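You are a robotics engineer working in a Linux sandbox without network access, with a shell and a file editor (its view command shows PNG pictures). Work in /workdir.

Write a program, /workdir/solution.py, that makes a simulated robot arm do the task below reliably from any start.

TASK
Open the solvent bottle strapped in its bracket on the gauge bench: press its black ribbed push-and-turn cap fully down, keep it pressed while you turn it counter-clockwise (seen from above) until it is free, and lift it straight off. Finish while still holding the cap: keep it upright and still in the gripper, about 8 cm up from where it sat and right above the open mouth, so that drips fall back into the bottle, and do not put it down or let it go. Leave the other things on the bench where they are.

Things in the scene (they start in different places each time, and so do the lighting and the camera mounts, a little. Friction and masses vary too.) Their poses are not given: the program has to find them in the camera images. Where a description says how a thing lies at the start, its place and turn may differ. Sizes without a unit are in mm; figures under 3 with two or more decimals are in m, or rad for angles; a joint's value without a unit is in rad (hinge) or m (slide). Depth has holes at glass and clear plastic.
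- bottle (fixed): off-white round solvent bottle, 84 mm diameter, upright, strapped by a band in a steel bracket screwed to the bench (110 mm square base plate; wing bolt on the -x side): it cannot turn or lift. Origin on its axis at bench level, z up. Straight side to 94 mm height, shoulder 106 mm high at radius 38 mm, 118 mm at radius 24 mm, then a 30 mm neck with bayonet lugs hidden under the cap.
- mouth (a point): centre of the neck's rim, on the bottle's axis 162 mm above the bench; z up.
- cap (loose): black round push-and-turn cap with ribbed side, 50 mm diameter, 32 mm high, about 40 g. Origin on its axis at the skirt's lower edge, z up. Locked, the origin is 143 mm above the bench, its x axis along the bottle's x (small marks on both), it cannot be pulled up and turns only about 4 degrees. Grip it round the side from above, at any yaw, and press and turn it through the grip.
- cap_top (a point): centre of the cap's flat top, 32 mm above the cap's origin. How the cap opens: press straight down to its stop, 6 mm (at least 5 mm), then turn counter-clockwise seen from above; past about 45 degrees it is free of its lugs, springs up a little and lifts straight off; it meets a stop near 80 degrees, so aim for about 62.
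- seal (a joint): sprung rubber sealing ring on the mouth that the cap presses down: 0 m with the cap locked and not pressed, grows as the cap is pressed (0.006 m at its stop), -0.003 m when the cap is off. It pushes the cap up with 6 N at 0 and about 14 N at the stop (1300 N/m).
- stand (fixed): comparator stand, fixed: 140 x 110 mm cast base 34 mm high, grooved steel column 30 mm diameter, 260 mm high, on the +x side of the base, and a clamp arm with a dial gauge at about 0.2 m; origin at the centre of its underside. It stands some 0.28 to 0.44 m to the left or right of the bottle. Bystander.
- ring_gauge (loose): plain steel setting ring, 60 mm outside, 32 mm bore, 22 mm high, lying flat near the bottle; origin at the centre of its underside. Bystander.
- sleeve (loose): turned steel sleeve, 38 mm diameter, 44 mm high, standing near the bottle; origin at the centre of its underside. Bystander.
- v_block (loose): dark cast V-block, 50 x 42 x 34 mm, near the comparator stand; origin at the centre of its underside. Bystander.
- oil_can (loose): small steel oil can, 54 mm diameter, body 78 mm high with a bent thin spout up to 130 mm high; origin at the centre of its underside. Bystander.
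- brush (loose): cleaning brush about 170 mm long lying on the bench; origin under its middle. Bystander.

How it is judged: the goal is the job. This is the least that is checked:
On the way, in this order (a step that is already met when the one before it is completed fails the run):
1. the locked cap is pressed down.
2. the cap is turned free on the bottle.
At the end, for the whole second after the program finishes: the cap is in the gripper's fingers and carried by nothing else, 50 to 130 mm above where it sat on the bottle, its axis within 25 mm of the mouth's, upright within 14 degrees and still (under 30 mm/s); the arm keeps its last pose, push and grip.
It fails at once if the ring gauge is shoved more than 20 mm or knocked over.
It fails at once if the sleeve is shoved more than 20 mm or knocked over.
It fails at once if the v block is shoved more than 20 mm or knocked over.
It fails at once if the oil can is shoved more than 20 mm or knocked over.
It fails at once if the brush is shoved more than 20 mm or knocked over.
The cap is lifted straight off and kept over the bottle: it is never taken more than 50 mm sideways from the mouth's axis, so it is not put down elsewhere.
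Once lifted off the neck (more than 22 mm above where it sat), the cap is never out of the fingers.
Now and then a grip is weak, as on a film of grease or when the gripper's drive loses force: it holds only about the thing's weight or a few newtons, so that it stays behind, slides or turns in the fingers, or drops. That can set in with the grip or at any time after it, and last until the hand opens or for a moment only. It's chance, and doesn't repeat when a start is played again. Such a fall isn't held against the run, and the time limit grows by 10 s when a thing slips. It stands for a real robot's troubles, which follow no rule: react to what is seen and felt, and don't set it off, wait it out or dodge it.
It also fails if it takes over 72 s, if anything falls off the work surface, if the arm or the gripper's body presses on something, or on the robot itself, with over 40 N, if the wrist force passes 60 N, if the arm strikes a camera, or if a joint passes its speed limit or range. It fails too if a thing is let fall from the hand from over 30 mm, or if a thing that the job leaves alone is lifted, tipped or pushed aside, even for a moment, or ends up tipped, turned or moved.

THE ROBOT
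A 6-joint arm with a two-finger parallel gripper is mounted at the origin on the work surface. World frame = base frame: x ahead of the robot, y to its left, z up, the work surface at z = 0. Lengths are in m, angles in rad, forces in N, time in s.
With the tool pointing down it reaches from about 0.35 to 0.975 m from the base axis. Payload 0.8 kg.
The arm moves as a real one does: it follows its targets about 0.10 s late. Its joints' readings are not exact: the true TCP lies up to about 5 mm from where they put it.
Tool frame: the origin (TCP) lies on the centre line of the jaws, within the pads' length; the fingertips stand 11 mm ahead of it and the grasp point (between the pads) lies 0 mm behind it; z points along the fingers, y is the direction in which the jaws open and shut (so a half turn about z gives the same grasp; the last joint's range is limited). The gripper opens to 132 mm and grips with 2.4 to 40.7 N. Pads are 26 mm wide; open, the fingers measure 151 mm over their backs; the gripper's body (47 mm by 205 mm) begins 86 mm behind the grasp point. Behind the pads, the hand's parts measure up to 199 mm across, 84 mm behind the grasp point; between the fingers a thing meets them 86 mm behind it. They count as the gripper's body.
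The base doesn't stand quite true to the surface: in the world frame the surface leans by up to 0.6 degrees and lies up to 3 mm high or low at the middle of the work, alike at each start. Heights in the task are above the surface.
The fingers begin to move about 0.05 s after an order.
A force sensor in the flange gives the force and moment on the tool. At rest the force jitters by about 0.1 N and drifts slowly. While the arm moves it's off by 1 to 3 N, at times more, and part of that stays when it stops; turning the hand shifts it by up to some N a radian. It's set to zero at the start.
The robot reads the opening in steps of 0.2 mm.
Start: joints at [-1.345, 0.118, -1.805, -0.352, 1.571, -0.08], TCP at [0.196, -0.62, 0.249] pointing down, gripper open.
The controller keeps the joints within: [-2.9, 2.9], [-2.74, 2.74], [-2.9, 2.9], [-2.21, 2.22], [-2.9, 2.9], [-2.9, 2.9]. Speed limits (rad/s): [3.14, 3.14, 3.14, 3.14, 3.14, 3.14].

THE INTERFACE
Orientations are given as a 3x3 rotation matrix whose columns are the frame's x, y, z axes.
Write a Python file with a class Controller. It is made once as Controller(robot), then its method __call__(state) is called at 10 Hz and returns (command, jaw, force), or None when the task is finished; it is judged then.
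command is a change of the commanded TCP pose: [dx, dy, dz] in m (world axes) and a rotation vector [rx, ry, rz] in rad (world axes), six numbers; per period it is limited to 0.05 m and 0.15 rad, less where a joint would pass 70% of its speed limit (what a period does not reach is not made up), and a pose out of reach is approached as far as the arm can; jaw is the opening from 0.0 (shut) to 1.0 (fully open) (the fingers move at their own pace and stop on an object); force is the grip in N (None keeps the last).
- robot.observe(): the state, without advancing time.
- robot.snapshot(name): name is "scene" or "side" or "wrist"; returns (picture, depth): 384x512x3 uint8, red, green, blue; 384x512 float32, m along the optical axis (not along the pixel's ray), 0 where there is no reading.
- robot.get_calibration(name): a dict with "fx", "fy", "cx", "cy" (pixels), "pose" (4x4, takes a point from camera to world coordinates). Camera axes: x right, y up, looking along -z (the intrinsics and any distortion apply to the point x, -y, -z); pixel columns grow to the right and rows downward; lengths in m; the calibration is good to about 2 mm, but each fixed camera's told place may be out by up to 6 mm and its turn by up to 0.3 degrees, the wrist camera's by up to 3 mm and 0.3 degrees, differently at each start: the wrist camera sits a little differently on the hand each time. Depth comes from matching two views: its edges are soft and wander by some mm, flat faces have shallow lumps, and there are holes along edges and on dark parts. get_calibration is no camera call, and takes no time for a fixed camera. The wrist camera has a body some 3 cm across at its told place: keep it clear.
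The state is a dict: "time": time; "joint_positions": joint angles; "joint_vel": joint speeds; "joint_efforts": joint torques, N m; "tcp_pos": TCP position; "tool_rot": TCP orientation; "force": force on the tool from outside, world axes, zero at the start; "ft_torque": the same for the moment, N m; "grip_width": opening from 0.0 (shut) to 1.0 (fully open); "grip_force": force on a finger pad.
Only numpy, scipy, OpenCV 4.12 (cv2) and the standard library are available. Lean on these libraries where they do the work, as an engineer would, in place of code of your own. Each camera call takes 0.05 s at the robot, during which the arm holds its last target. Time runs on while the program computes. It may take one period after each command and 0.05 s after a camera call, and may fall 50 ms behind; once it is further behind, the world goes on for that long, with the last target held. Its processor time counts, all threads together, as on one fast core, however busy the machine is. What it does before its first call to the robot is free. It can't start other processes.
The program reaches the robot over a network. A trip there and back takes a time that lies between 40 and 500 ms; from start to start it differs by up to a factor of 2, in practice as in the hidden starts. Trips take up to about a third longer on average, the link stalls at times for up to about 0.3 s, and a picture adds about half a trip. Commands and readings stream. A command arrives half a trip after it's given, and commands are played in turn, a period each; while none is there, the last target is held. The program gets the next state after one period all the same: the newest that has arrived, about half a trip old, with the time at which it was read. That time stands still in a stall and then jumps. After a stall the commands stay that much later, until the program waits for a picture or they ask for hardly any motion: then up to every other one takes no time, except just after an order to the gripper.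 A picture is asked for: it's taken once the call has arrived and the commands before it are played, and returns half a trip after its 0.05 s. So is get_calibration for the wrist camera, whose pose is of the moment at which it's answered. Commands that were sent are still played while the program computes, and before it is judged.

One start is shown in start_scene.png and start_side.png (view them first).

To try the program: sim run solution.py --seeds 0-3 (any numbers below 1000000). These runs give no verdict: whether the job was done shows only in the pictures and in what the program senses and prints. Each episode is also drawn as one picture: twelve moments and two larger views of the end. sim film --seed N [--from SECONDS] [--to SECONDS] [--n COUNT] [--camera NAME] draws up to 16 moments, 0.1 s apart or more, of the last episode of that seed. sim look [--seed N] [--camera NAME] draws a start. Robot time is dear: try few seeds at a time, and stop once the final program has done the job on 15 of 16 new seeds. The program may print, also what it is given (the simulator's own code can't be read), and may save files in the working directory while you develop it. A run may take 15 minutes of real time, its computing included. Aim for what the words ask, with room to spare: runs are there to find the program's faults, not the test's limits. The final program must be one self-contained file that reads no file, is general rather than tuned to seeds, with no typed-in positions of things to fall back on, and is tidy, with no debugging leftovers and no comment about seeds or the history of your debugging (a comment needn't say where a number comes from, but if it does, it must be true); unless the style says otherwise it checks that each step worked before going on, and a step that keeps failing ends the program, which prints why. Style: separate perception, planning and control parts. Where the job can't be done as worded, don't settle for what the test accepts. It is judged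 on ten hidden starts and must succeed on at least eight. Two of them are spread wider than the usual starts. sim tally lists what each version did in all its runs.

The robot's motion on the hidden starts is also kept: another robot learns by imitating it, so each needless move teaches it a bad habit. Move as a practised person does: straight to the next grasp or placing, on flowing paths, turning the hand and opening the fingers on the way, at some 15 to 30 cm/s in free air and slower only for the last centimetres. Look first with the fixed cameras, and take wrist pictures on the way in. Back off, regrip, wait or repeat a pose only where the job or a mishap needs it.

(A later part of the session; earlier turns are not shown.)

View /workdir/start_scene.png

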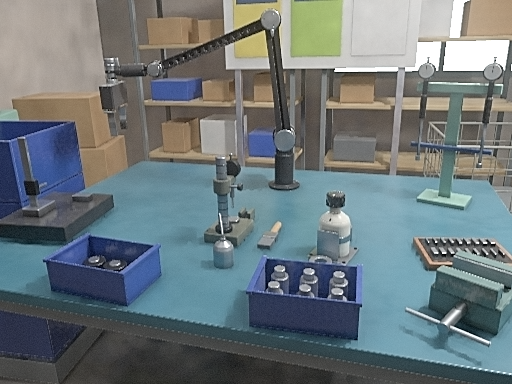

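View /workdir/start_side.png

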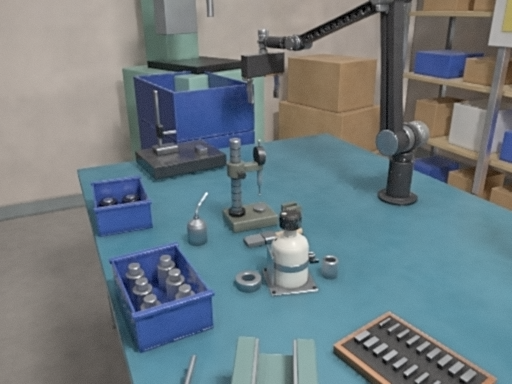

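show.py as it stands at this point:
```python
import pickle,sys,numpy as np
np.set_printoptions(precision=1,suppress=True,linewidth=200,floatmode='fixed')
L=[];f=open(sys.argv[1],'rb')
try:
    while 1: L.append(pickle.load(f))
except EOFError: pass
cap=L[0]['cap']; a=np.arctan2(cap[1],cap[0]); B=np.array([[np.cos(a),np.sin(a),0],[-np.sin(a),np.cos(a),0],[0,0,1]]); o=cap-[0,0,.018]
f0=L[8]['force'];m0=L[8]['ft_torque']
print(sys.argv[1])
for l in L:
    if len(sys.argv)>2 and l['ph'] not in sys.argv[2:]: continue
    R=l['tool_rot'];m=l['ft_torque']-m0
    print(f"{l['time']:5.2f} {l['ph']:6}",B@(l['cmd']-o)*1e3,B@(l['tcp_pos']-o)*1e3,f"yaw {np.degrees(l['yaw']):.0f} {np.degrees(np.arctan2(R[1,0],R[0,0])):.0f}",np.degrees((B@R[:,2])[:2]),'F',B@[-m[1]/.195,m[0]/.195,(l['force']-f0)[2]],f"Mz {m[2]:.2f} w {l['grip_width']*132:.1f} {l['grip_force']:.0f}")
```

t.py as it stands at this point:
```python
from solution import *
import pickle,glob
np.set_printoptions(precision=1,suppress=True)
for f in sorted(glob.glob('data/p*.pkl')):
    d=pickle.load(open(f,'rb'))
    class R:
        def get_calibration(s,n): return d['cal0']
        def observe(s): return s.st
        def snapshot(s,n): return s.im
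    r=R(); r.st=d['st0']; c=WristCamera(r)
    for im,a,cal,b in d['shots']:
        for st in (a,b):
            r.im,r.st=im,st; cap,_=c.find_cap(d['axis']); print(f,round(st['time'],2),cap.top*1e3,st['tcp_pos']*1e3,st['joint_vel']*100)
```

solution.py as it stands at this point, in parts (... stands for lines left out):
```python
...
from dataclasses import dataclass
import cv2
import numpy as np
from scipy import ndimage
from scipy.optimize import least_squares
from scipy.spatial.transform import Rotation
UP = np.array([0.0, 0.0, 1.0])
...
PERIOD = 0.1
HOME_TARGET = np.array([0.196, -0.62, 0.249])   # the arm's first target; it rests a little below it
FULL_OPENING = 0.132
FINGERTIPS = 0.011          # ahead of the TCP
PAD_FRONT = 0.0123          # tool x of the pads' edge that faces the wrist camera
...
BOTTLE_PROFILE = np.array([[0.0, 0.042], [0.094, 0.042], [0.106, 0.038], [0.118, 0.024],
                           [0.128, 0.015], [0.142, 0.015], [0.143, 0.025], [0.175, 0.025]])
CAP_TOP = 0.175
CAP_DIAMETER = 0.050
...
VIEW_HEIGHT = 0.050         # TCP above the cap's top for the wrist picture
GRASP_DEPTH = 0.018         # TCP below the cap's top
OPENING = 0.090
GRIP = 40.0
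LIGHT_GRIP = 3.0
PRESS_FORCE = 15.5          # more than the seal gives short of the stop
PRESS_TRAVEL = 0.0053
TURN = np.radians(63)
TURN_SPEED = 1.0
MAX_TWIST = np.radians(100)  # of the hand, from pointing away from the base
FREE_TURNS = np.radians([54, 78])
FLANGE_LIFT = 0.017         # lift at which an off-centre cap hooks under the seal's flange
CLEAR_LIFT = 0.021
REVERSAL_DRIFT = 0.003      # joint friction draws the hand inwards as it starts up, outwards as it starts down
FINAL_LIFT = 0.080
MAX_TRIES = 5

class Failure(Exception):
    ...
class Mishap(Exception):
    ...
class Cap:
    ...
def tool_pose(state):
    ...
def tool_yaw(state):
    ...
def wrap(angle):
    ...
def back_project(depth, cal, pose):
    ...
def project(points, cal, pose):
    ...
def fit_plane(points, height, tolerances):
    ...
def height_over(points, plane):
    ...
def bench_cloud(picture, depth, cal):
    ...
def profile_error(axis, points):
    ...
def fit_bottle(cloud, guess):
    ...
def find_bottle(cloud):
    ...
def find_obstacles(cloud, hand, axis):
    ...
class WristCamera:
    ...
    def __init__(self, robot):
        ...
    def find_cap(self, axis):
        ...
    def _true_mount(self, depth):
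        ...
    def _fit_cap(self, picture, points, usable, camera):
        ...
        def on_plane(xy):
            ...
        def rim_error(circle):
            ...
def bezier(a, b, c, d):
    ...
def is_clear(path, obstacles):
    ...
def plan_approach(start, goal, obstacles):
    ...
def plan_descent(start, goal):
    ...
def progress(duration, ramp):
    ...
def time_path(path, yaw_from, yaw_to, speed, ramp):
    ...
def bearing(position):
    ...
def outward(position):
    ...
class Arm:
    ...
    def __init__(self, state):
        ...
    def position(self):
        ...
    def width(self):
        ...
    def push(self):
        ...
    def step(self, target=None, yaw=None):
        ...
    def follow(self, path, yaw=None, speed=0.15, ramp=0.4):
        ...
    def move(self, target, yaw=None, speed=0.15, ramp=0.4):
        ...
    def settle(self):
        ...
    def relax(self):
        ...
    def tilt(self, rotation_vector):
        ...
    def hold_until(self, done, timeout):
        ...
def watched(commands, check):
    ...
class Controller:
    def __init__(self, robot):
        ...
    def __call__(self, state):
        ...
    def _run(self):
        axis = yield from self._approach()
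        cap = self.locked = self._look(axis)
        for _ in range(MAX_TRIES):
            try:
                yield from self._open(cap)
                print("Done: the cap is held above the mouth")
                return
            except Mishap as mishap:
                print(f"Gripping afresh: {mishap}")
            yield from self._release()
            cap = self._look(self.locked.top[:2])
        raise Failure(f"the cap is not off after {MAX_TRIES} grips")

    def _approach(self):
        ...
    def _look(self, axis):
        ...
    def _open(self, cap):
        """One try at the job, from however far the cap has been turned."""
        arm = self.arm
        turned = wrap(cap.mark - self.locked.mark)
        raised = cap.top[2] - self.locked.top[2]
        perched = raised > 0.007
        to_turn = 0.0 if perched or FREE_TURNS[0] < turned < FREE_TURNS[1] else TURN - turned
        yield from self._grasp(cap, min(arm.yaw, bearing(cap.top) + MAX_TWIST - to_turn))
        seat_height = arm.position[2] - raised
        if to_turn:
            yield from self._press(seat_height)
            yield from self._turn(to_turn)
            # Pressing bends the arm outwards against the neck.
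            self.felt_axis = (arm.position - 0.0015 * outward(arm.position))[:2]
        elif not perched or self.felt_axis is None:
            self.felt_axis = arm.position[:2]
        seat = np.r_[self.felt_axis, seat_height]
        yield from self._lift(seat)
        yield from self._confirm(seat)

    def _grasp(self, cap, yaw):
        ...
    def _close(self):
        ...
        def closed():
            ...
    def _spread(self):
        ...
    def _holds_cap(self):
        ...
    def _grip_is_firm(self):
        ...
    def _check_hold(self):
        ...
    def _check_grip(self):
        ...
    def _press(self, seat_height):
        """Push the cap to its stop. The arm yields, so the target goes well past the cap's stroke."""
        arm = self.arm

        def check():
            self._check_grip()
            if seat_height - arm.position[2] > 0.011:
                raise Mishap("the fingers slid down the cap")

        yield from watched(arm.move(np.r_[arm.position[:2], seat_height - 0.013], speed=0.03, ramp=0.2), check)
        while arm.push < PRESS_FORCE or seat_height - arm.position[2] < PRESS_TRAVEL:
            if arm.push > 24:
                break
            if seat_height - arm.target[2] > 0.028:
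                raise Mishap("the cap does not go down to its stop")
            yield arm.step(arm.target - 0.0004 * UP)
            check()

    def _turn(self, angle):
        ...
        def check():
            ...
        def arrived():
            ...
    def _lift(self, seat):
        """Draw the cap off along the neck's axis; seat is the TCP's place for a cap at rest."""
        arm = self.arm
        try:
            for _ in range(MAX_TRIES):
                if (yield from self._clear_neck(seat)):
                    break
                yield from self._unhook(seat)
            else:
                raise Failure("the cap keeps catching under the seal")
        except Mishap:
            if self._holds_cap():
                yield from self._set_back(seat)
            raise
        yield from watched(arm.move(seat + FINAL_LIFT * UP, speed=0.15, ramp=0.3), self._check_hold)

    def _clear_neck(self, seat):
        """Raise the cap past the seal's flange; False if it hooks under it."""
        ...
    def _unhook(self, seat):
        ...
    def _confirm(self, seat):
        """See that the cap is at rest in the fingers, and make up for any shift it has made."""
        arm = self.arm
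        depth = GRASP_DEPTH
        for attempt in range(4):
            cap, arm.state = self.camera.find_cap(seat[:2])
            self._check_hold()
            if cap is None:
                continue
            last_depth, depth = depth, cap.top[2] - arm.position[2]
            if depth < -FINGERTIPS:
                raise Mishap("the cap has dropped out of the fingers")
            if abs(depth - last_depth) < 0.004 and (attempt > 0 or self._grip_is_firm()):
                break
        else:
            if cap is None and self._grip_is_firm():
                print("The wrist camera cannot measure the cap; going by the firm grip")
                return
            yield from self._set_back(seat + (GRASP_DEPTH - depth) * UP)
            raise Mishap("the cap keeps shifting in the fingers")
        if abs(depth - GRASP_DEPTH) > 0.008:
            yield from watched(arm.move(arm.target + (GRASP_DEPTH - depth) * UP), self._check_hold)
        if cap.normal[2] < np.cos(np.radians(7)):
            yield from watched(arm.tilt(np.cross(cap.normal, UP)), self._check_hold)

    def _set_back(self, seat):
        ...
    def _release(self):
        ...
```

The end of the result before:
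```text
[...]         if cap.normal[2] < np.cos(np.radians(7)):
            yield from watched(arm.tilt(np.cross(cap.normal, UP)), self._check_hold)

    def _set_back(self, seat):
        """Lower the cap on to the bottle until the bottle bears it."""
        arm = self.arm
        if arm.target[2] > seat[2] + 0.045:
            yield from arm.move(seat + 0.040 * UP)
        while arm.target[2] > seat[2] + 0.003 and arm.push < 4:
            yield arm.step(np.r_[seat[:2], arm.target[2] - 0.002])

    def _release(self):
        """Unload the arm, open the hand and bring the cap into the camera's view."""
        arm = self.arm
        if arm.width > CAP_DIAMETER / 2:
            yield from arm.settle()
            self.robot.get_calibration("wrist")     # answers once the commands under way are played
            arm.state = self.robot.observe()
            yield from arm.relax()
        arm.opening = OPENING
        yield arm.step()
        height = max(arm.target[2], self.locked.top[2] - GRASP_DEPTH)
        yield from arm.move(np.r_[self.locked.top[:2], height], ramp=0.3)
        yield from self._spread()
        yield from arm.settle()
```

```bash
cd /workdir; f=$(ls -t data/L* | head -1); python3 show.py $f | cut -c1-135 | awk '($1>6&&$1<7.6)||($1>21.2&&$1<24.4)'; python3 show.py $f | cut -c1-135 | awk '($1>12&&$1<17)||$1>25' | awk 'NR%3==0'
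```

```text
 6.06 close  [0.0 0.0 0.0] [-0.2 -0.2  1.6] yaw -36 -36 [-0.0 -0.0] F [ 0.1  0.0 -0.3] Mz -0.00 w 90.1 0
 6.19 close  [0.0 0.0 0.0] [ 0.1 -0.1  1.0] yaw -36 -36 [ 0.0 -0.0] F [ 0.1 -0.0 -0.2] Mz 0.00 w 84.3 0
 6.27 close  [0.0 0.0 0.0] [ 0.0 -0.1  0.9] yaw -36 -36 [ 0.1 -0.0] F [ 0.1 -0.0 -0.2] Mz -0.00 w 71.1 0
 6.37 close  [0.0 0.0 0.0] [-0.1 -0.0  0.8] yaw -36 -36 [ 0.0 -0.0] F [ 0.1 -0.0 -0.5] Mz -0.01 w 51.0 0
 6.43 press  [-0.0 -0.0 -0.4] [-0.1 -0.1  0.8] yaw -36 -36 [ 0.0 -0.0] F [-0.3  0.0  0.1] Mz -0.01 w 49.6 40
 6.58 press  [-0.0 -0.0 -3.0] [-0.1 -0.1  0.8] yaw -36 -36 [ 0.0 -0.0] F [-0.3  0.0  0.2] Mz -0.01 w 49.6 40
 6.68 release [-0.0 -0.0 -3.0] [-0.1 -0.1  0.8] yaw -36 -35 [ 0.0 -0.0] F [ 0.2 -0.1 -0.4] Mz 0.00 w 50.0 7
 6.79 release [-0.0 -0.0 -3.0] [-0.1 -0.0  0.7] yaw -36 -35 [ 0.0 -0.0] F [ 0.1 -0.0 -0.4] Mz 0.02 w 50.0 4
 6.88 release [-0.0 -0.0 -3.0] [-0.1 -0.1  0.7] yaw -36 -35 [ 0.1 -0.0] F [ 0.2 -0.1 -0.3] Mz 0.02 w 50.0 4
 7.28 release [-0.2  0.0 -3.1] [-0.7  0.3 -3.1] yaw -36 -36 [-0.1  0.1] F [-0.2 -0.0 -0.3] Mz 0.02 w 49.6 40
 7.38 release [-0.3  0.1 -3.1] [-0.7  0.3 -3.1] yaw -36 -36 [-0.1  0.1] F [-0.4 -0.0 -0.3] Mz 0.04 w 49.6 40
 7.46 release [-0.5  0.2 -3.1] [-0.7  0.3 -3.1] yaw -36 -36 [-0.1  0.1] F [-0.5  0.0 -0.1] Mz 0.04 w 49.6 39
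 7.58 release [-0.6  0.3 -3.1] [-0.7  0.3 -3.1] yaw -36 -36 [-0.1  0.1] F [-0.7  0.1 -0.1] Mz 0.04 w 49.6 33
21.21 grasp  [-5.1 -0.9  7.6] [-3.2 -0.6 64.4] yaw 28 28 [ 0.3 -0.1] F [ 0.1 -0.1 -1.6] Mz -0.07 w 90.1 0
21.32 grasp  [-5.1 -0.9  4.9] [-4.0 -0.6 50.7] yaw 28 28 [ 0.3 -0.0] F [ 0.2 -0.1 -1.4] Mz -0.06 w 90.1 0
21.43 grasp  [-5.1 -0.9  4.6] [-4.9 -0.6 35.9] yaw 28 28 [0.2 0.0] F [ 0.2 -0.1 -0.2] Mz -0.07 w 90.1 0
21.49 close  [-5.1 -0.9  4.6] [-4.9 -0.7 27.9] yaw 28 28 [ 0.2 -0.0] F [ 0.3 -0.1 -0.1] Mz -0.07 w 90.1 0
21.62 close  [-5.1 -0.9  4.6] [-5.4 -0.7 15.0] yaw 28 28 [ 0.1 -0.0] F [ 0.2 -0.1 -1.3] Mz -0.06 w 90.1 0
21.71 close  [-5.1 -0.9  4.6] [-5.5 -0.7  9.1] yaw 28 28 [0.0 0.0] F [ 0.2 -0.1 -0.4] Mz -0.05 w 90.1 0
21.82 close  [-5.1 -0.9  4.6] [-5.3 -0.8  6.2] yaw 28 28 [ 0.0 -0.0] F [ 0.2 -0.1 -0.0] Mz -0.07 w 90.1 0
21.92 close  [-5.1 -0.9  4.6] [-5.1 -0.8  5.9] yaw 28 28 [ 0.1 -0.0] F [ 0.2 -0.1 -0.4] Mz -0.07 w 84.3 0
22.02 close  [-5.1 -0.9  4.6] [-5.1 -0.8  5.7] yaw 28 28 [ 0.1 -0.0] F [ 0.2 -0.1 -0.2] Mz -0.07 w 64.4 0
22.12 clear_neck [-2.2 -1.5  7.6] [-5.2 -1.5  5.5] yaw 28 28 [ 0.0 -0.2] F [ 0.7 -0.1 -0.7] Mz -0.08 w 49.6 40
22.23 clear_neck [-2.2 -1.5 10.6] [-5.2 -1.4  5.4] yaw 28 28 [ 0.0 -0.2] F [ 0.6 -0.1 -0.6] Mz -0.08 w 49.6 40
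22.31 set_back [-5.2 -1.5  8.6] [-5.2 -1.6  5.4] yaw 28 28 [ 0.0 -0.2] F [ 0.2 -0.1 -0.2] Mz -0.06 w 49.8 17
22.40 set_back [-5.2 -1.5  6.6] [-5.3 -1.6  5.4] yaw 28 28 [ 0.0 -0.2] F [ 0.2 -0.1 -0.4] Mz -0.07 w 49.8 1
22.52 set_back [-5.2 -1.5  4.6] [-5.2 -1.6  5.3] yaw 28 28 [ 0.0 -0.2] F [ 0.1 -0.1 -0.3] Mz -0.07 w 49.8 1
22.62 set_back [-5.2 -1.5  2.6] [-6.7 -2.3  3.6] yaw 28 28 [-0.4 -0.3] F [ 0.5 -0.5  0.1] Mz -0.06 w 49.8 1
22.68 release [-5.2 -1.5  2.6] [-7.2 -2.7  3.4] yaw 28 28 [-0.7 -0.1] F [ 0.2 -0.2 -1.2] Mz -0.06 w 49.8 1
22.82 release [-5.2 -1.5  2.6] [-7.1 -2.7  4.4] yaw 28 28 [-0.5  0.1] F [ 0.1 -0.1 -0.1] Mz -0.06 w 49.8 1
22.93 release [-5.1 -1.5  2.8] [-6.1 -2.2  5.1] yaw 28 28 [-0.3  0.2] F [ 0.1 -0.0 -1.3] Mz -0.06 w 49.8 1
23.36 release [-4.8 -1.3  3.6] [-3.5 -0.9  6.5] yaw 28 28 [ 0.4 -0.0] F [ 0.4 -0.1 -0.6] Mz -0.07 w 49.8 1
23.44 release [-4.4 -1.2  4.5] [-4.4 -1.6  5.1] yaw 28 28 [ 0.2 -0.2] F [ 0.3 -0.2 -0.2] Mz -0.06 w 49.8 1
23.54 release [-4.0 -1.0  5.4] [-5.0 -1.9  4.2] yaw 28 28 [ 0.1 -0.3] F [ 0.4 -0.1 -0.1] Mz -0.06 w 49.8 1
23.62 release [-3.6 -0.9  6.4] [-5.2 -2.0  3.8] yaw 28 28 [ 0.1 -0.3] F [ 0.4 -0.1 -0.5] Mz -0.06 w 49.8 1
23.72 release [-3.2 -0.8  7.2] [-5.2 -2.1  3.7] yaw 28 28 [ 0.0 -0.3] F [ 0.4 -0.1 -0.5] Mz -0.06 w 49.6 25
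23.83 release [-3.2 -0.7  7.3] [-5.3 -2.0  3.7] yaw 28 28 [ 0.0 -0.3] F [ 0.6 -0.1 -0.5] Mz -0.06 w 49.8 18
23.94 release [-3.2 -0.7  7.3] [-5.4 -1.7  3.7] yaw 28 28 [-0.1 -0.2] F [ 1.7 -0.2 -0.0] Mz -0.06 w 49.8 10
24.04 release [-2.7 -0.6  7.3] [-5.5 -1.5  3.7] yaw 28 28 [-0.1 -0.1] F [ 3.3 -0.4 -0.5] Mz -0.06 w 49.8 4
24.15 release [-0.5 -0.1  7.3] [-5.6 -1.5  4.0] yaw 28 28 [-0.3  0.1] F [ 3.5 -0.4 -1.7] Mz -0.06 w 49.8 3
24.22 release [0.0 0.0 7.3] [-5.6 -1.5  4.1] yaw 28 28 [-0.3  0.4] F [ 2.7 -0.3 -1.6] Mz -0.07 w 49.8 3
24.29 spread [0.0 0.0 7.3] [-5.5 -1.6  4.3] yaw 28 28 [-0.3  0.5] F [ 1.8  0.1 -1.1] Mz -0.08 w 49.8 3
12.24 press  [  0.1  -0.1 -18.8] [ 1.4 -0.5 -3.8] yaw -36 -35 [ 0.7 -0.4] F [-23.8   2.3  18.7] Mz 0.09 w 49.6 40
12.57 turn   [  0.1  -0.1 -19.6] [ 1.5 -0.5 -3.9] yaw -36 -35 [ 0.7 -0.5] F [-28.4   2.9  23.8] Mz 0.09 w 49.6 40
12.88 turn   [  0.1  -0.1 -19.6] [ 1.6 -0.5 -4.0] yaw -24 -35 [ 0.8 -0.5] F [-32.3   3.0  27.7] Mz 0.07 w 49.6 40
13.17 turn   [  0.1  -0.1 -19.6] [ 2.0  0.1 -4.0] yaw -7 -33 [ 0.9 -0.4] F [-30.4   3.1  26.0] Mz -0.03 w 49.6 40
13.44 turn   [  0.1  -0.1 -19.6] [ 2.1  0.8 -4.0] yaw 11 -20 [ 0.9 -0.2] F [-31.6   3.2  26.6] Mz -0.32 w 49.6 40
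13.76 turn   [  0.1  -0.1 -19.6] [ 1.9  1.3 -4.1] yaw 26 -2 [ 0.9 -0.1] F [-33.9   3.4  28.7] Mz -0.34 w 49.6 40
14.06 turn   [  0.1  -0.1 -19.6] [ 1.8  1.8 -4.1] yaw 28 15 [0.9 0.0] F [-35.2   3.5  30.7] Mz -0.35 w 49.6 40
14.34 clear_neck [  0.4   1.0 -16.6] [ 1.9  1.0 -4.1] yaw 28 26 [ 0.9 -0.2] F [-33.1   3.3  27.9] Mz -0.28 w 49.6 40
14.64 clear_neck [ 1.1  1.0 -7.6] [ 1.9  0.8 -4.1] yaw 28 27 [ 0.9 -0.3] F [-32.7   3.3  28.3] Mz -0.22 w 49.6 40
14.94 clear_neck [3.4 1.0 1.4] [ 1.8  0.8 -3.9] yaw 28 28 [ 0.8 -0.4] F [-19.2   1.8  17.6] Mz -0.21 w 49.6 40
15.26 clear_neck [ 2.9  1.0 10.4] [ 1.6  0.7 -2.9] yaw 28 28 [ 0.0 -0.3] F [-9.6  0.9  8.5] Mz -0.09 w 49.6 40
15.57 clear_neck [ 0.9  1.0 17.1] [1.6 0.7 3.1] yaw 28 28 [-0.3 -0.3] F [-4.2  0.3  2.4] Mz -0.07 w 49.6 40
15.84 clear_neck [ 0.4  1.0 24.9] [ 1.3  0.8 11.0] yaw 28 28 [-0.2 -0.2] F [-0.4 -0.3 -0.8] Mz -0.06 w 49.6 40
16.17 clear_neck [ 0.4  1.0 27.6] [ 0.3  2.1 20.2] yaw 28 28 [0.0 0.1] F [ 0.2 -0.1 -1.4] Mz -0.05 w 49.6 40
16.48 lift   [ 0.4  1.0 35.1] [ 0.3  1.8 27.6] yaw 28 28 [0.1 0.0] F [ 0.3 -0.1 -1.0] Mz -0.07 w 49.6 40
16.75 lift   [ 0.4  1.0 73.1] [-0.0  1.4 28.0] yaw 28 28 [-0.0  0.0] F [ 0.3 -0.1 -1.2] Mz -0.05 w 49.6 40
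25.22 grasp  [-2.0  0.2  5.7] [-0.5  0.6  7.6] yaw 28 28 [-0.0  0.0] F [ 0.3 -0.1 -0.5] Mz -0.06 w 90.1 0
25.52 close  [-2.3  0.2  3.1] [-0.4  0.4  7.6] yaw 28 28 [-0.0  0.0] F [ 0.2 -0.1 -0.0] Mz -0.06 w 90.1 0
25.82 close  [-2.3  0.2  3.1] [1.5 0.2 8.9] yaw 28 28 [ 0.5 -0.1] F [ 0.3 -0.1 -0.5] Mz -0.06 w 90.1 0
26.07 close  [-2.3  0.2  3.1] [-1.4  0.5  5.3] yaw 28 28 [ 0.2 -0.0] F [ 0.2 -0.1 -0.2] Mz -0.07 w 54.3 0
26.43 clear_neck [ 1.4  0.5 12.1] [-1.6  0.5  5.0] yaw 28 28 [ 0.2 -0.0] F [ 0.3 -0.1  1.3] Mz -0.08 w 49.6 40
26.69 clear_neck [ 0.1  0.5 17.6] [-1.6  0.5  3.6] yaw 28 28 [ 0.1 -0.0] F [ 0.3 -0.1  2.8] Mz -0.06 w 49.6 40
27.02 clear_neck [-1.3  0.5 22.2] [-1.7  0.8  9.2] yaw 28 28 [-0.6  0.3] F [ 2.6  0.0 -1.2] Mz -0.06 w 49.6 40
27.31 clear_neck [-1.6  0.5 29.0] [-1.8  1.2 16.5] yaw 28 28 [-0.3  0.1] F [ 1.1  0.0 -0.8] Mz -0.05 w 49.6 40
27.62 lift   [-1.6  0.5 29.9] [-2.5  0.3 24.4] yaw 28 28 [-0.1 -0.2] F [ 0.5 -0.1 -0.9] Mz -0.06 w 49.6 40
27.91 lift   [-1.6  0.5 62.1] [-2.0  0.8 29.5] yaw 28 28 [-0.0 -0.1] F [ 0.3 -0.0 -1.6] Mz -0.07 w 49.6 40
28.23 lift   [-1.6  0.5 82.0] [-3.0  1.1 34.9] yaw 28 28 [-0.2  0.0] F [ 0.3 -0.0 -1.8] Mz -0.05 w 49.6 40
```

```bash
cd /workdir; python3 - <<'E'
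s=open('solution.py').read()
def rep(a,b):
    global s
    assert s.count(a)==1,a
    s=s.replace(a,b)
rep("""        while arm.push < PRESS_FORCE or seat_height - arm.position[2] < PRESS_TRAVEL:
            if arm.push > 24:
                break
""","""        while arm.push < PRESS_FORCE + (0 if seat_height - arm.position[2] > PRESS_TRAVEL else 3):
""")
rep("arm.target - 0.0004 * UP","arm.target - (0.0005 if arm.push < PRESS_FORCE - 5 else 0.0003) * UP")
rep("""        seat_height = arm.position[2] - raised
""","""        under_lugs = not perched and turned < UNLOCK_TURN
        seat_height = arm.position[2] - (0.0 if under_lugs else raised)
""")
rep("FREE_TURNS =","UNLOCK_TURN = np.radians(45)\nFREE_TURNS =")
rep("""                print("Done: the cap is held above the mouth")
""","")
rep("""print("The wrist camera cannot measure the cap; going by the firm grip")""","""print("Done: the cap is firmly gripped, though the wrist camera cannot measure it")""")
rep("""        if abs(depth - GRASP_DEPTH) > 0.008:
""","""        shift = 1000 * (cap.top - self.locked.top)
        lean = np.arccos(cap.normal[2])
        print(f"Cap in hand: turned {np.degrees(wrap(cap.mark - self.locked.mark)):.0f} deg, {shift[2]:.0f} mm up, "
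              f"{np.hypot(*shift[:2]):.0f} mm aside, leaning {np.degrees(lean):.0f} deg")
        if abs(depth - GRASP_DEPTH) > 0.008:
""")
rep("if cap.normal[2] < np.cos(np.radians(7)):","if lean > np.radians(7):")
rep("""self._check_hold)

    def _set_back""","""self._check_hold)
        print("Done: the cap is held above the mouth")

    def _set_back""")
open('solution.py','w').write(s)
E
sim run solution.py --seeds 100-107
```

```text
seed 100: ran (15.29 s, 0.05 s of it while the program computed)
  peaks (forces smoothed over 0.04 s; joint_speed as a share of its limit): {'wrist_N': 27.01, 'joint_speed': 0.47}
  printed:
    Cap in hand: turned 64 deg, 80 mm up, 2 mm aside, leaning 0 deg
    Done: the cap is held above the mouth
seed 101: ran (14.5 s, 0.07 s of it while the program computed)
  peaks (forces smoothed over 0.04 s; joint_speed as a share of its limit): {'wrist_N': 28.19, 'joint_speed': 0.39}
  printed:
    Cap in hand: turned 64 deg, 81 mm up, 2 mm aside, leaning 0 deg
    Done: the cap is held above the mouth
seed 102: ran (16.48 s, 0.06 s of it while the program computed)
  peaks (forces smoothed over 0.04 s; joint_speed as a share of its limit): {'wrist_N': 31.02, 'joint_speed': 0.33}
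  printed:
    Cap in hand: turned 63 deg, 81 mm up, 1 mm aside, leaning 0 deg
    Done: the cap is held above the mouth
seed 103: ran (15.84 s, 0.06 s of it while the program computed)
  peaks (forces smoothed over 0.04 s; joint_speed as a share of its limit): {'wrist_N': 27.81, 'joint_speed': 0.33}
  printed:
    Cap in hand: turned 64 deg, 81 mm up, 1 mm aside, leaning 1 deg
    Done: the cap is held above the mouth
seed 104: ran (17.86 s, 0.05 s of it while the program computed)
  peaks (forces smoothed over 0.04 s; joint_speed as a share of its limit): {'wrist_N': 29.6, 'joint_speed': 0.41}
  printed:
    Cap in hand: turned 64 deg, 80 mm up, 2 mm aside, leaning 0 deg
    Done: the cap is held above the mouth
seed 105: ran (20.22 s, 0.05 s of it while the program computed)
  peaks (forces smoothed over 0.04 s; joint_speed as a share of its limit): {'wrist_N': 29.87, 'joint_speed': 0.33}
  printed:
    Gripping afresh: the grip is weak
    Cap in hand: turned 62 deg, 81 mm up, 2 mm aside, leaning 0 deg
    Done: the cap is held above the mouth
seed 106: ran (15.72 s, 0.05 s of it while the program computed)
  peaks (forces smoothed over 0.04 s; joint_speed as a share of its limit): {'wrist_N': 30.0, 'joint_speed': 0.47}
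  printed:
    Cap in hand: turned 63 deg, 80 mm up, 2 mm aside, leaning 1 deg
    Done: the cap is held above the mouth
seed 107: ran (14.99 s, 0.05 s of it while the program computed)
  peaks (forces smoothed over 0.04 s; joint_speed as a share of its limit): {'wrist_N': 27.68, 'joint_speed': 0.51}
  printed:
    Cap in hand: turned 63 deg, 80 mm up, 2 mm aside, leaning 1 deg
    Done: the cap is held above the mouth
seed 100 drawn, picture: /workdir/pics/film_39_100.png
seed 101 drawn, picture: /workdir/pics/film_39_101.png
seed 102 drawn, picture: /workdir/pics/film_39_102.png
seed 103 drawn, picture: /workdir/pics/film_39_103.png
seed 104 drawn, picture: /workdir/pics/film_39_104.png
seed 105 drawn, picture: /workdir/pics/film_39_105.png
seed 106 drawn, picture: /workdir/pics/film_39_106.png
seed 107 drawn, picture: /workdir/pics/film_39_107.png
8 run
```

```bash
cd /workdir; cat > t.py <<'E'
from solution import *
import pickle
rng=np.random.default_rng(0)
for k in range(6):
    d=pickle.load(open(f'data/g{k}.pkl','rb'))
    C=np.vstack([bench_cloud(*d[n]) for n in('scene','side')]); ax=find_bottle(C)
    r=np.hypot(*(C[:,:2]-ax).T); near=C[(r>.07)&(r<.14)&(C[:,2]>.16)]
    sc=[];er=[]
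    for t in range(15):
        cl=[]
        for n in('scene','side'):
            im,dep,cal=d[n]; P=cal['pose'].copy(); P[:3,3]+=rng.uniform(-.006,.006,3); P[:3,:3]=Rotation.from_rotvec(rng.uniform(-.004,.004,3)).as_matrix()@P[:3,:3]
            cl.append(bench_cloud((im*rng.uniform(.5,1)).astype(np.uint8),dep,dict(cal,pose=P)))
        c=np.vstack(cl); a=find_bottle(c); er.append(np.inf if a is None else np.linalg.norm(a-ax)); sc.append(fit_bottle(c,ax)[0])
        if a is not None: plan_approach(HOME_TARGET,np.r_[a,.225],find_obstacles(c,HOME_TARGET,a))
    single=[find_bottle(bench_cloud(*d[n])) is not None for n in('scene','side')]
    print(k,'stray pts near goal',len(near),'min score %.2f max err %.3f'%(min(sc),max(er)),single)
E
python3 t.py; python3 -m pyflakes solution.py 2>&1 | head -3; awk 'length>120' solution.py
```

View /workdir/pics/film_39_105.png

```text
0 stray pts near goal 0 min score 0.82 max err 0.008 [True, True]
1 stray pts near goal 0 min score 0.76 max err 0.009 [True, True]
2 stray pts near goal 0 min score 0.79 max err 0.008 [True, True]
3 stray pts near goal 0 min score 0.79 max err 0.008 [True, True]
4 stray pts near goal 0 min score 0.78 max err 0.009 [True, True]
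5 stray pts near goal 0 min score 0.79 max err 0.009 [True, True]
solution.py:12:1: 'scipy.spatial.transform.Rotation' imported but unused
```

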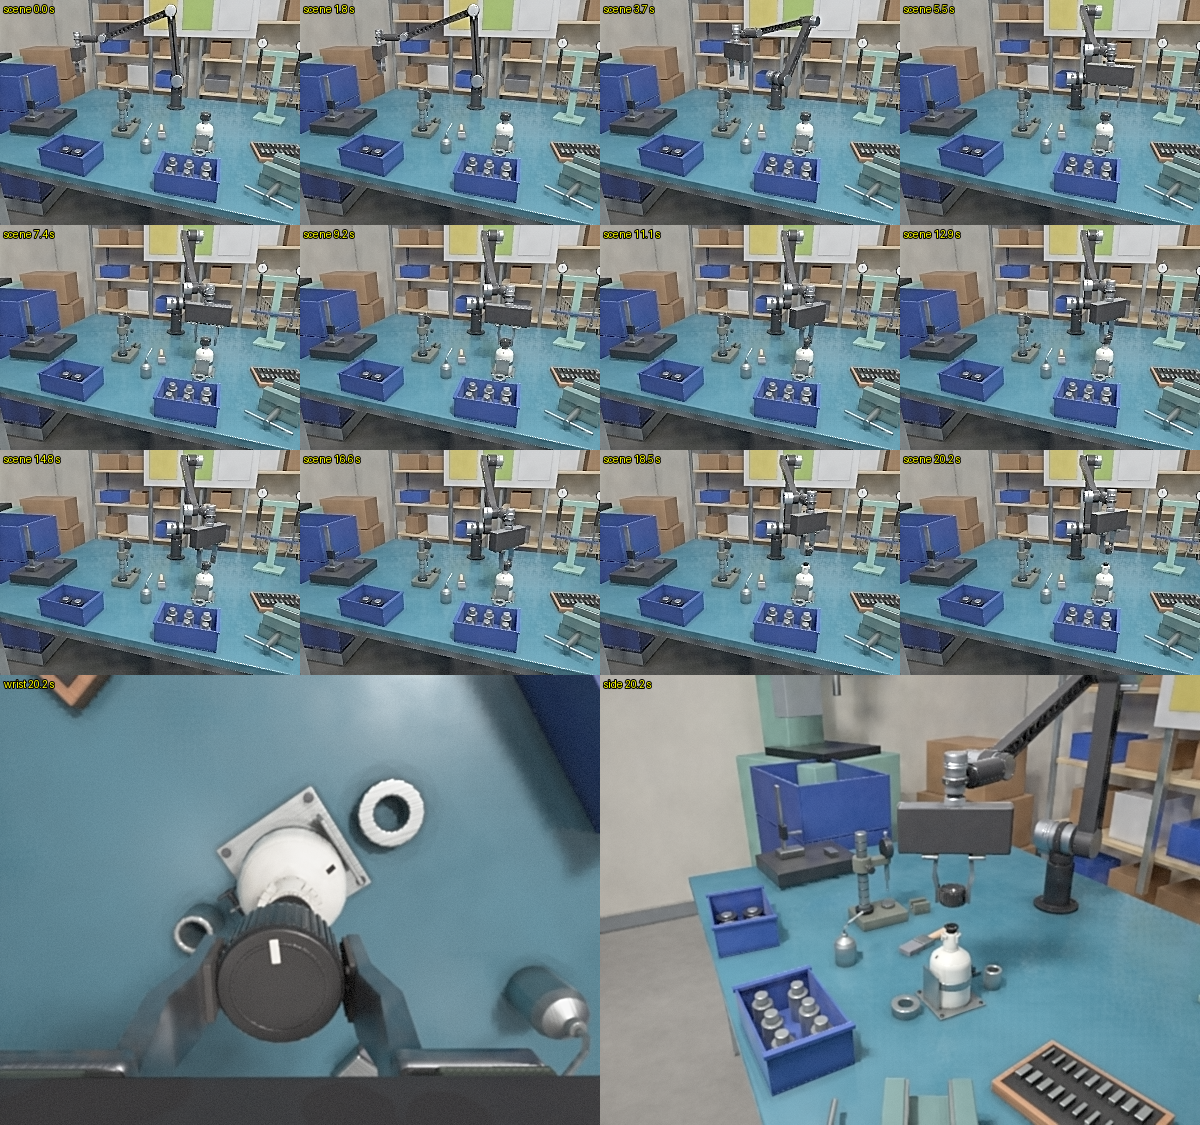

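```bash
cd /workdir; sed -i '/^from scipy.spatial.transform import Rotation$/d' solution.py; python3 -m pyflakes solution.py; sim run solution.py --seeds 108-115 | grep -v drawn
```

```text
seed 108: ran (14.32 s, 0.06 s of it while the program computed)
  peaks (forces smoothed over 0.04 s; joint_speed as a share of its limit): {'wrist_N': 26.77, 'joint_speed': 0.32}
  printed:
    Cap in hand: turned 64 deg, 80 mm up, 2 mm aside, leaning 1 deg
    Done: the cap is held above the mouth
seed 109: ran (14.42 s, 0.05 s of it while the program computed)
  peaks (forces smoothed over 0.04 s; joint_speed as a share of its limit): {'wrist_N': 30.53, 'joint_speed': 0.32}
  printed:
    Cap in hand: turned 65 deg, 80 mm up, 2 mm aside, leaning 0 deg
    Done: the cap is held above the mouth
seed 110: ran (16.27 s, 0.05 s of it while the program computed)
  peaks (forces smoothed over 0.04 s; joint_speed as a share of its limit): {'wrist_N': 28.5, 'joint_speed': 0.33}
  printed:
    Cap in hand: turned 63 deg, 80 mm up, 2 mm aside, leaning 1 deg
    Done: the cap is held above the mouth
seed 111: ran (17.04 s, 0.05 s of it while the program computed)
  peaks (forces smoothed over 0.04 s; joint_speed as a share of its limit): {'wrist_N': 21.77, 'joint_speed': 0.38}
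  printed:
    The cap caught under the seal; centring it
    Cap in hand: turned 63 deg, 80 mm up, 1 mm aside, leaning 1 deg
    Done: the cap is held above the mouth
seed 112: ran (16.32 s, 0.05 s of it while the program computed)
  peaks (forces smoothed over 0.04 s; joint_speed as a share of its limit): {'wrist_N': 25.95, 'joint_speed': 0.33}
  printed:
    Cap in hand: turned 63 deg, 81 mm up, 1 mm aside, leaning 0 deg
    Done: the cap is held above the mouth
seed 113: ran (17.76 s, 0.07 s of it while the program computed)
  peaks (forces smoothed over 0.04 s; joint_speed as a share of its limit): {'wrist_N': 29.9, 'joint_speed': 0.33}
  printed:
    Cap in hand: turned 63 deg, 81 mm up, 2 mm aside, leaning 0 deg
    Done: the cap is held above the mouth
seed 114: ran (15.32 s, 0.06 s of it while the program computed)
  peaks (forces smoothed over 0.04 s; joint_speed as a share of its limit): {'wrist_N': 23.82, 'joint_speed': 0.32}
  printed:
    Cap in hand: turned 61 deg, 80 mm up, 1 mm aside, leaning 0 deg
    Done: the cap is held above the mouth
seed 115: ran (14.22 s, 0.06 s of it while the program computed)
  peaks (forces smoothed over 0.04 s; joint_speed as a share of its limit): {'wrist_N': 26.8, 'joint_speed': 0.47}
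  printed:
    Cap in hand: turned 62 deg, 81 mm up, 1 mm aside, leaning 1 deg
    Done: the cap is held above the mouth
8 run
```

```bash
cd /workdir; sim tally | tail -40; mkdir -p dev && mv base.py dev.py devtail.py grab.py i?.py inject.py kin.py perc.py probe*.py shots.py show.py t.py viz.py data dev/; ls . ; ls pics | grep _111
```

```bash
cd /workdir; cp pics/film_*_111.png pics/v.png
```

View /workdir/pics/v.png

```text
versions 1-7: 18 runs
version 8, i1.py: 1 runs, on seeds 3; peak wrist force 37 N, highest fall 0 mm, largest shift of a thing to be left alone 0 mm
version 9, i2.py: 1 runs, on seeds 4; peak wrist force 30 N, highest fall 0 mm, largest shift of a thing to be left alone 0 mm
version 10, i3.py: 2 runs, on seeds 5-6; peak wrist force 31 N, highest fall 49 mm, largest shift of a thing to be left alone 0 mm
version 11, i1.py: 1 runs, on seeds 3; peak wrist force 60 N, highest fall 0 mm, largest shift of a thing to be left alone 0 mm
version 12, i2.py: 1 runs, on seeds 4; peak wrist force 32 N, highest fall 0 mm, largest shift of a thing to be left alone 0 mm
version 13, i1.py: 1 runs, on seeds 3; peak wrist force 28 N, highest fall 0 mm, largest shift of a thing to be left alone 0 mm
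version 14, i2.py: 1 runs, on seeds 2; peak wrist force 29 N, highest fall 0 mm, largest shift of a thing to be left alone 0 mm
version 15, i1.py: 3 runs, on seeds 7-9; peak wrist force 31 N, highest fall 44 mm, largest shift of a thing to be left alone 0 mm
version 16, i2.py: 1 runs, on seeds 10; peak wrist force 27 N, highest fall 2 mm, largest shift of a thing to be left alone 0 mm
version 17, i1.py: 1 runs, on seeds 9; peak wrist force 46 N, highest fall 46 mm, largest shift of a thing to be left alone 0 mm
version 18, solution.py: 8 runs, on seeds 100-107; peak wrist force 31 N, highest fall 1 mm, largest shift of a thing to be left alone 0 mm
version 19, solution.py as it stands: 8 runs, on seeds 108-115; peak wrist force 30 N, highest fall 0 mm, largest shift of a thing to be left alone 0 mm
dev
pics
solution.py
start_scene.png
start_side.png
film_47_111.png
```

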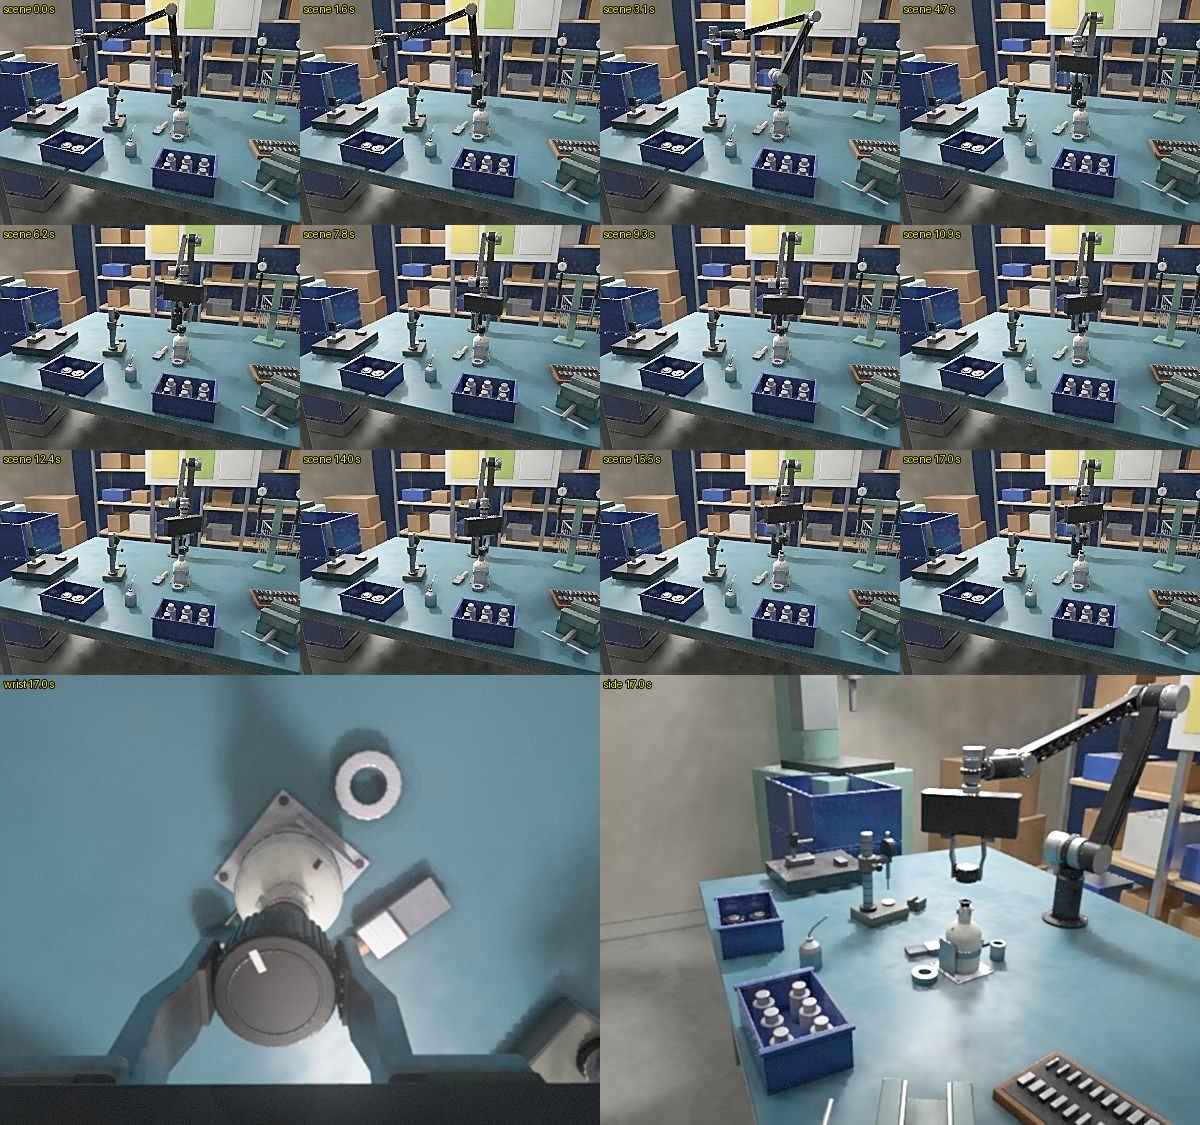

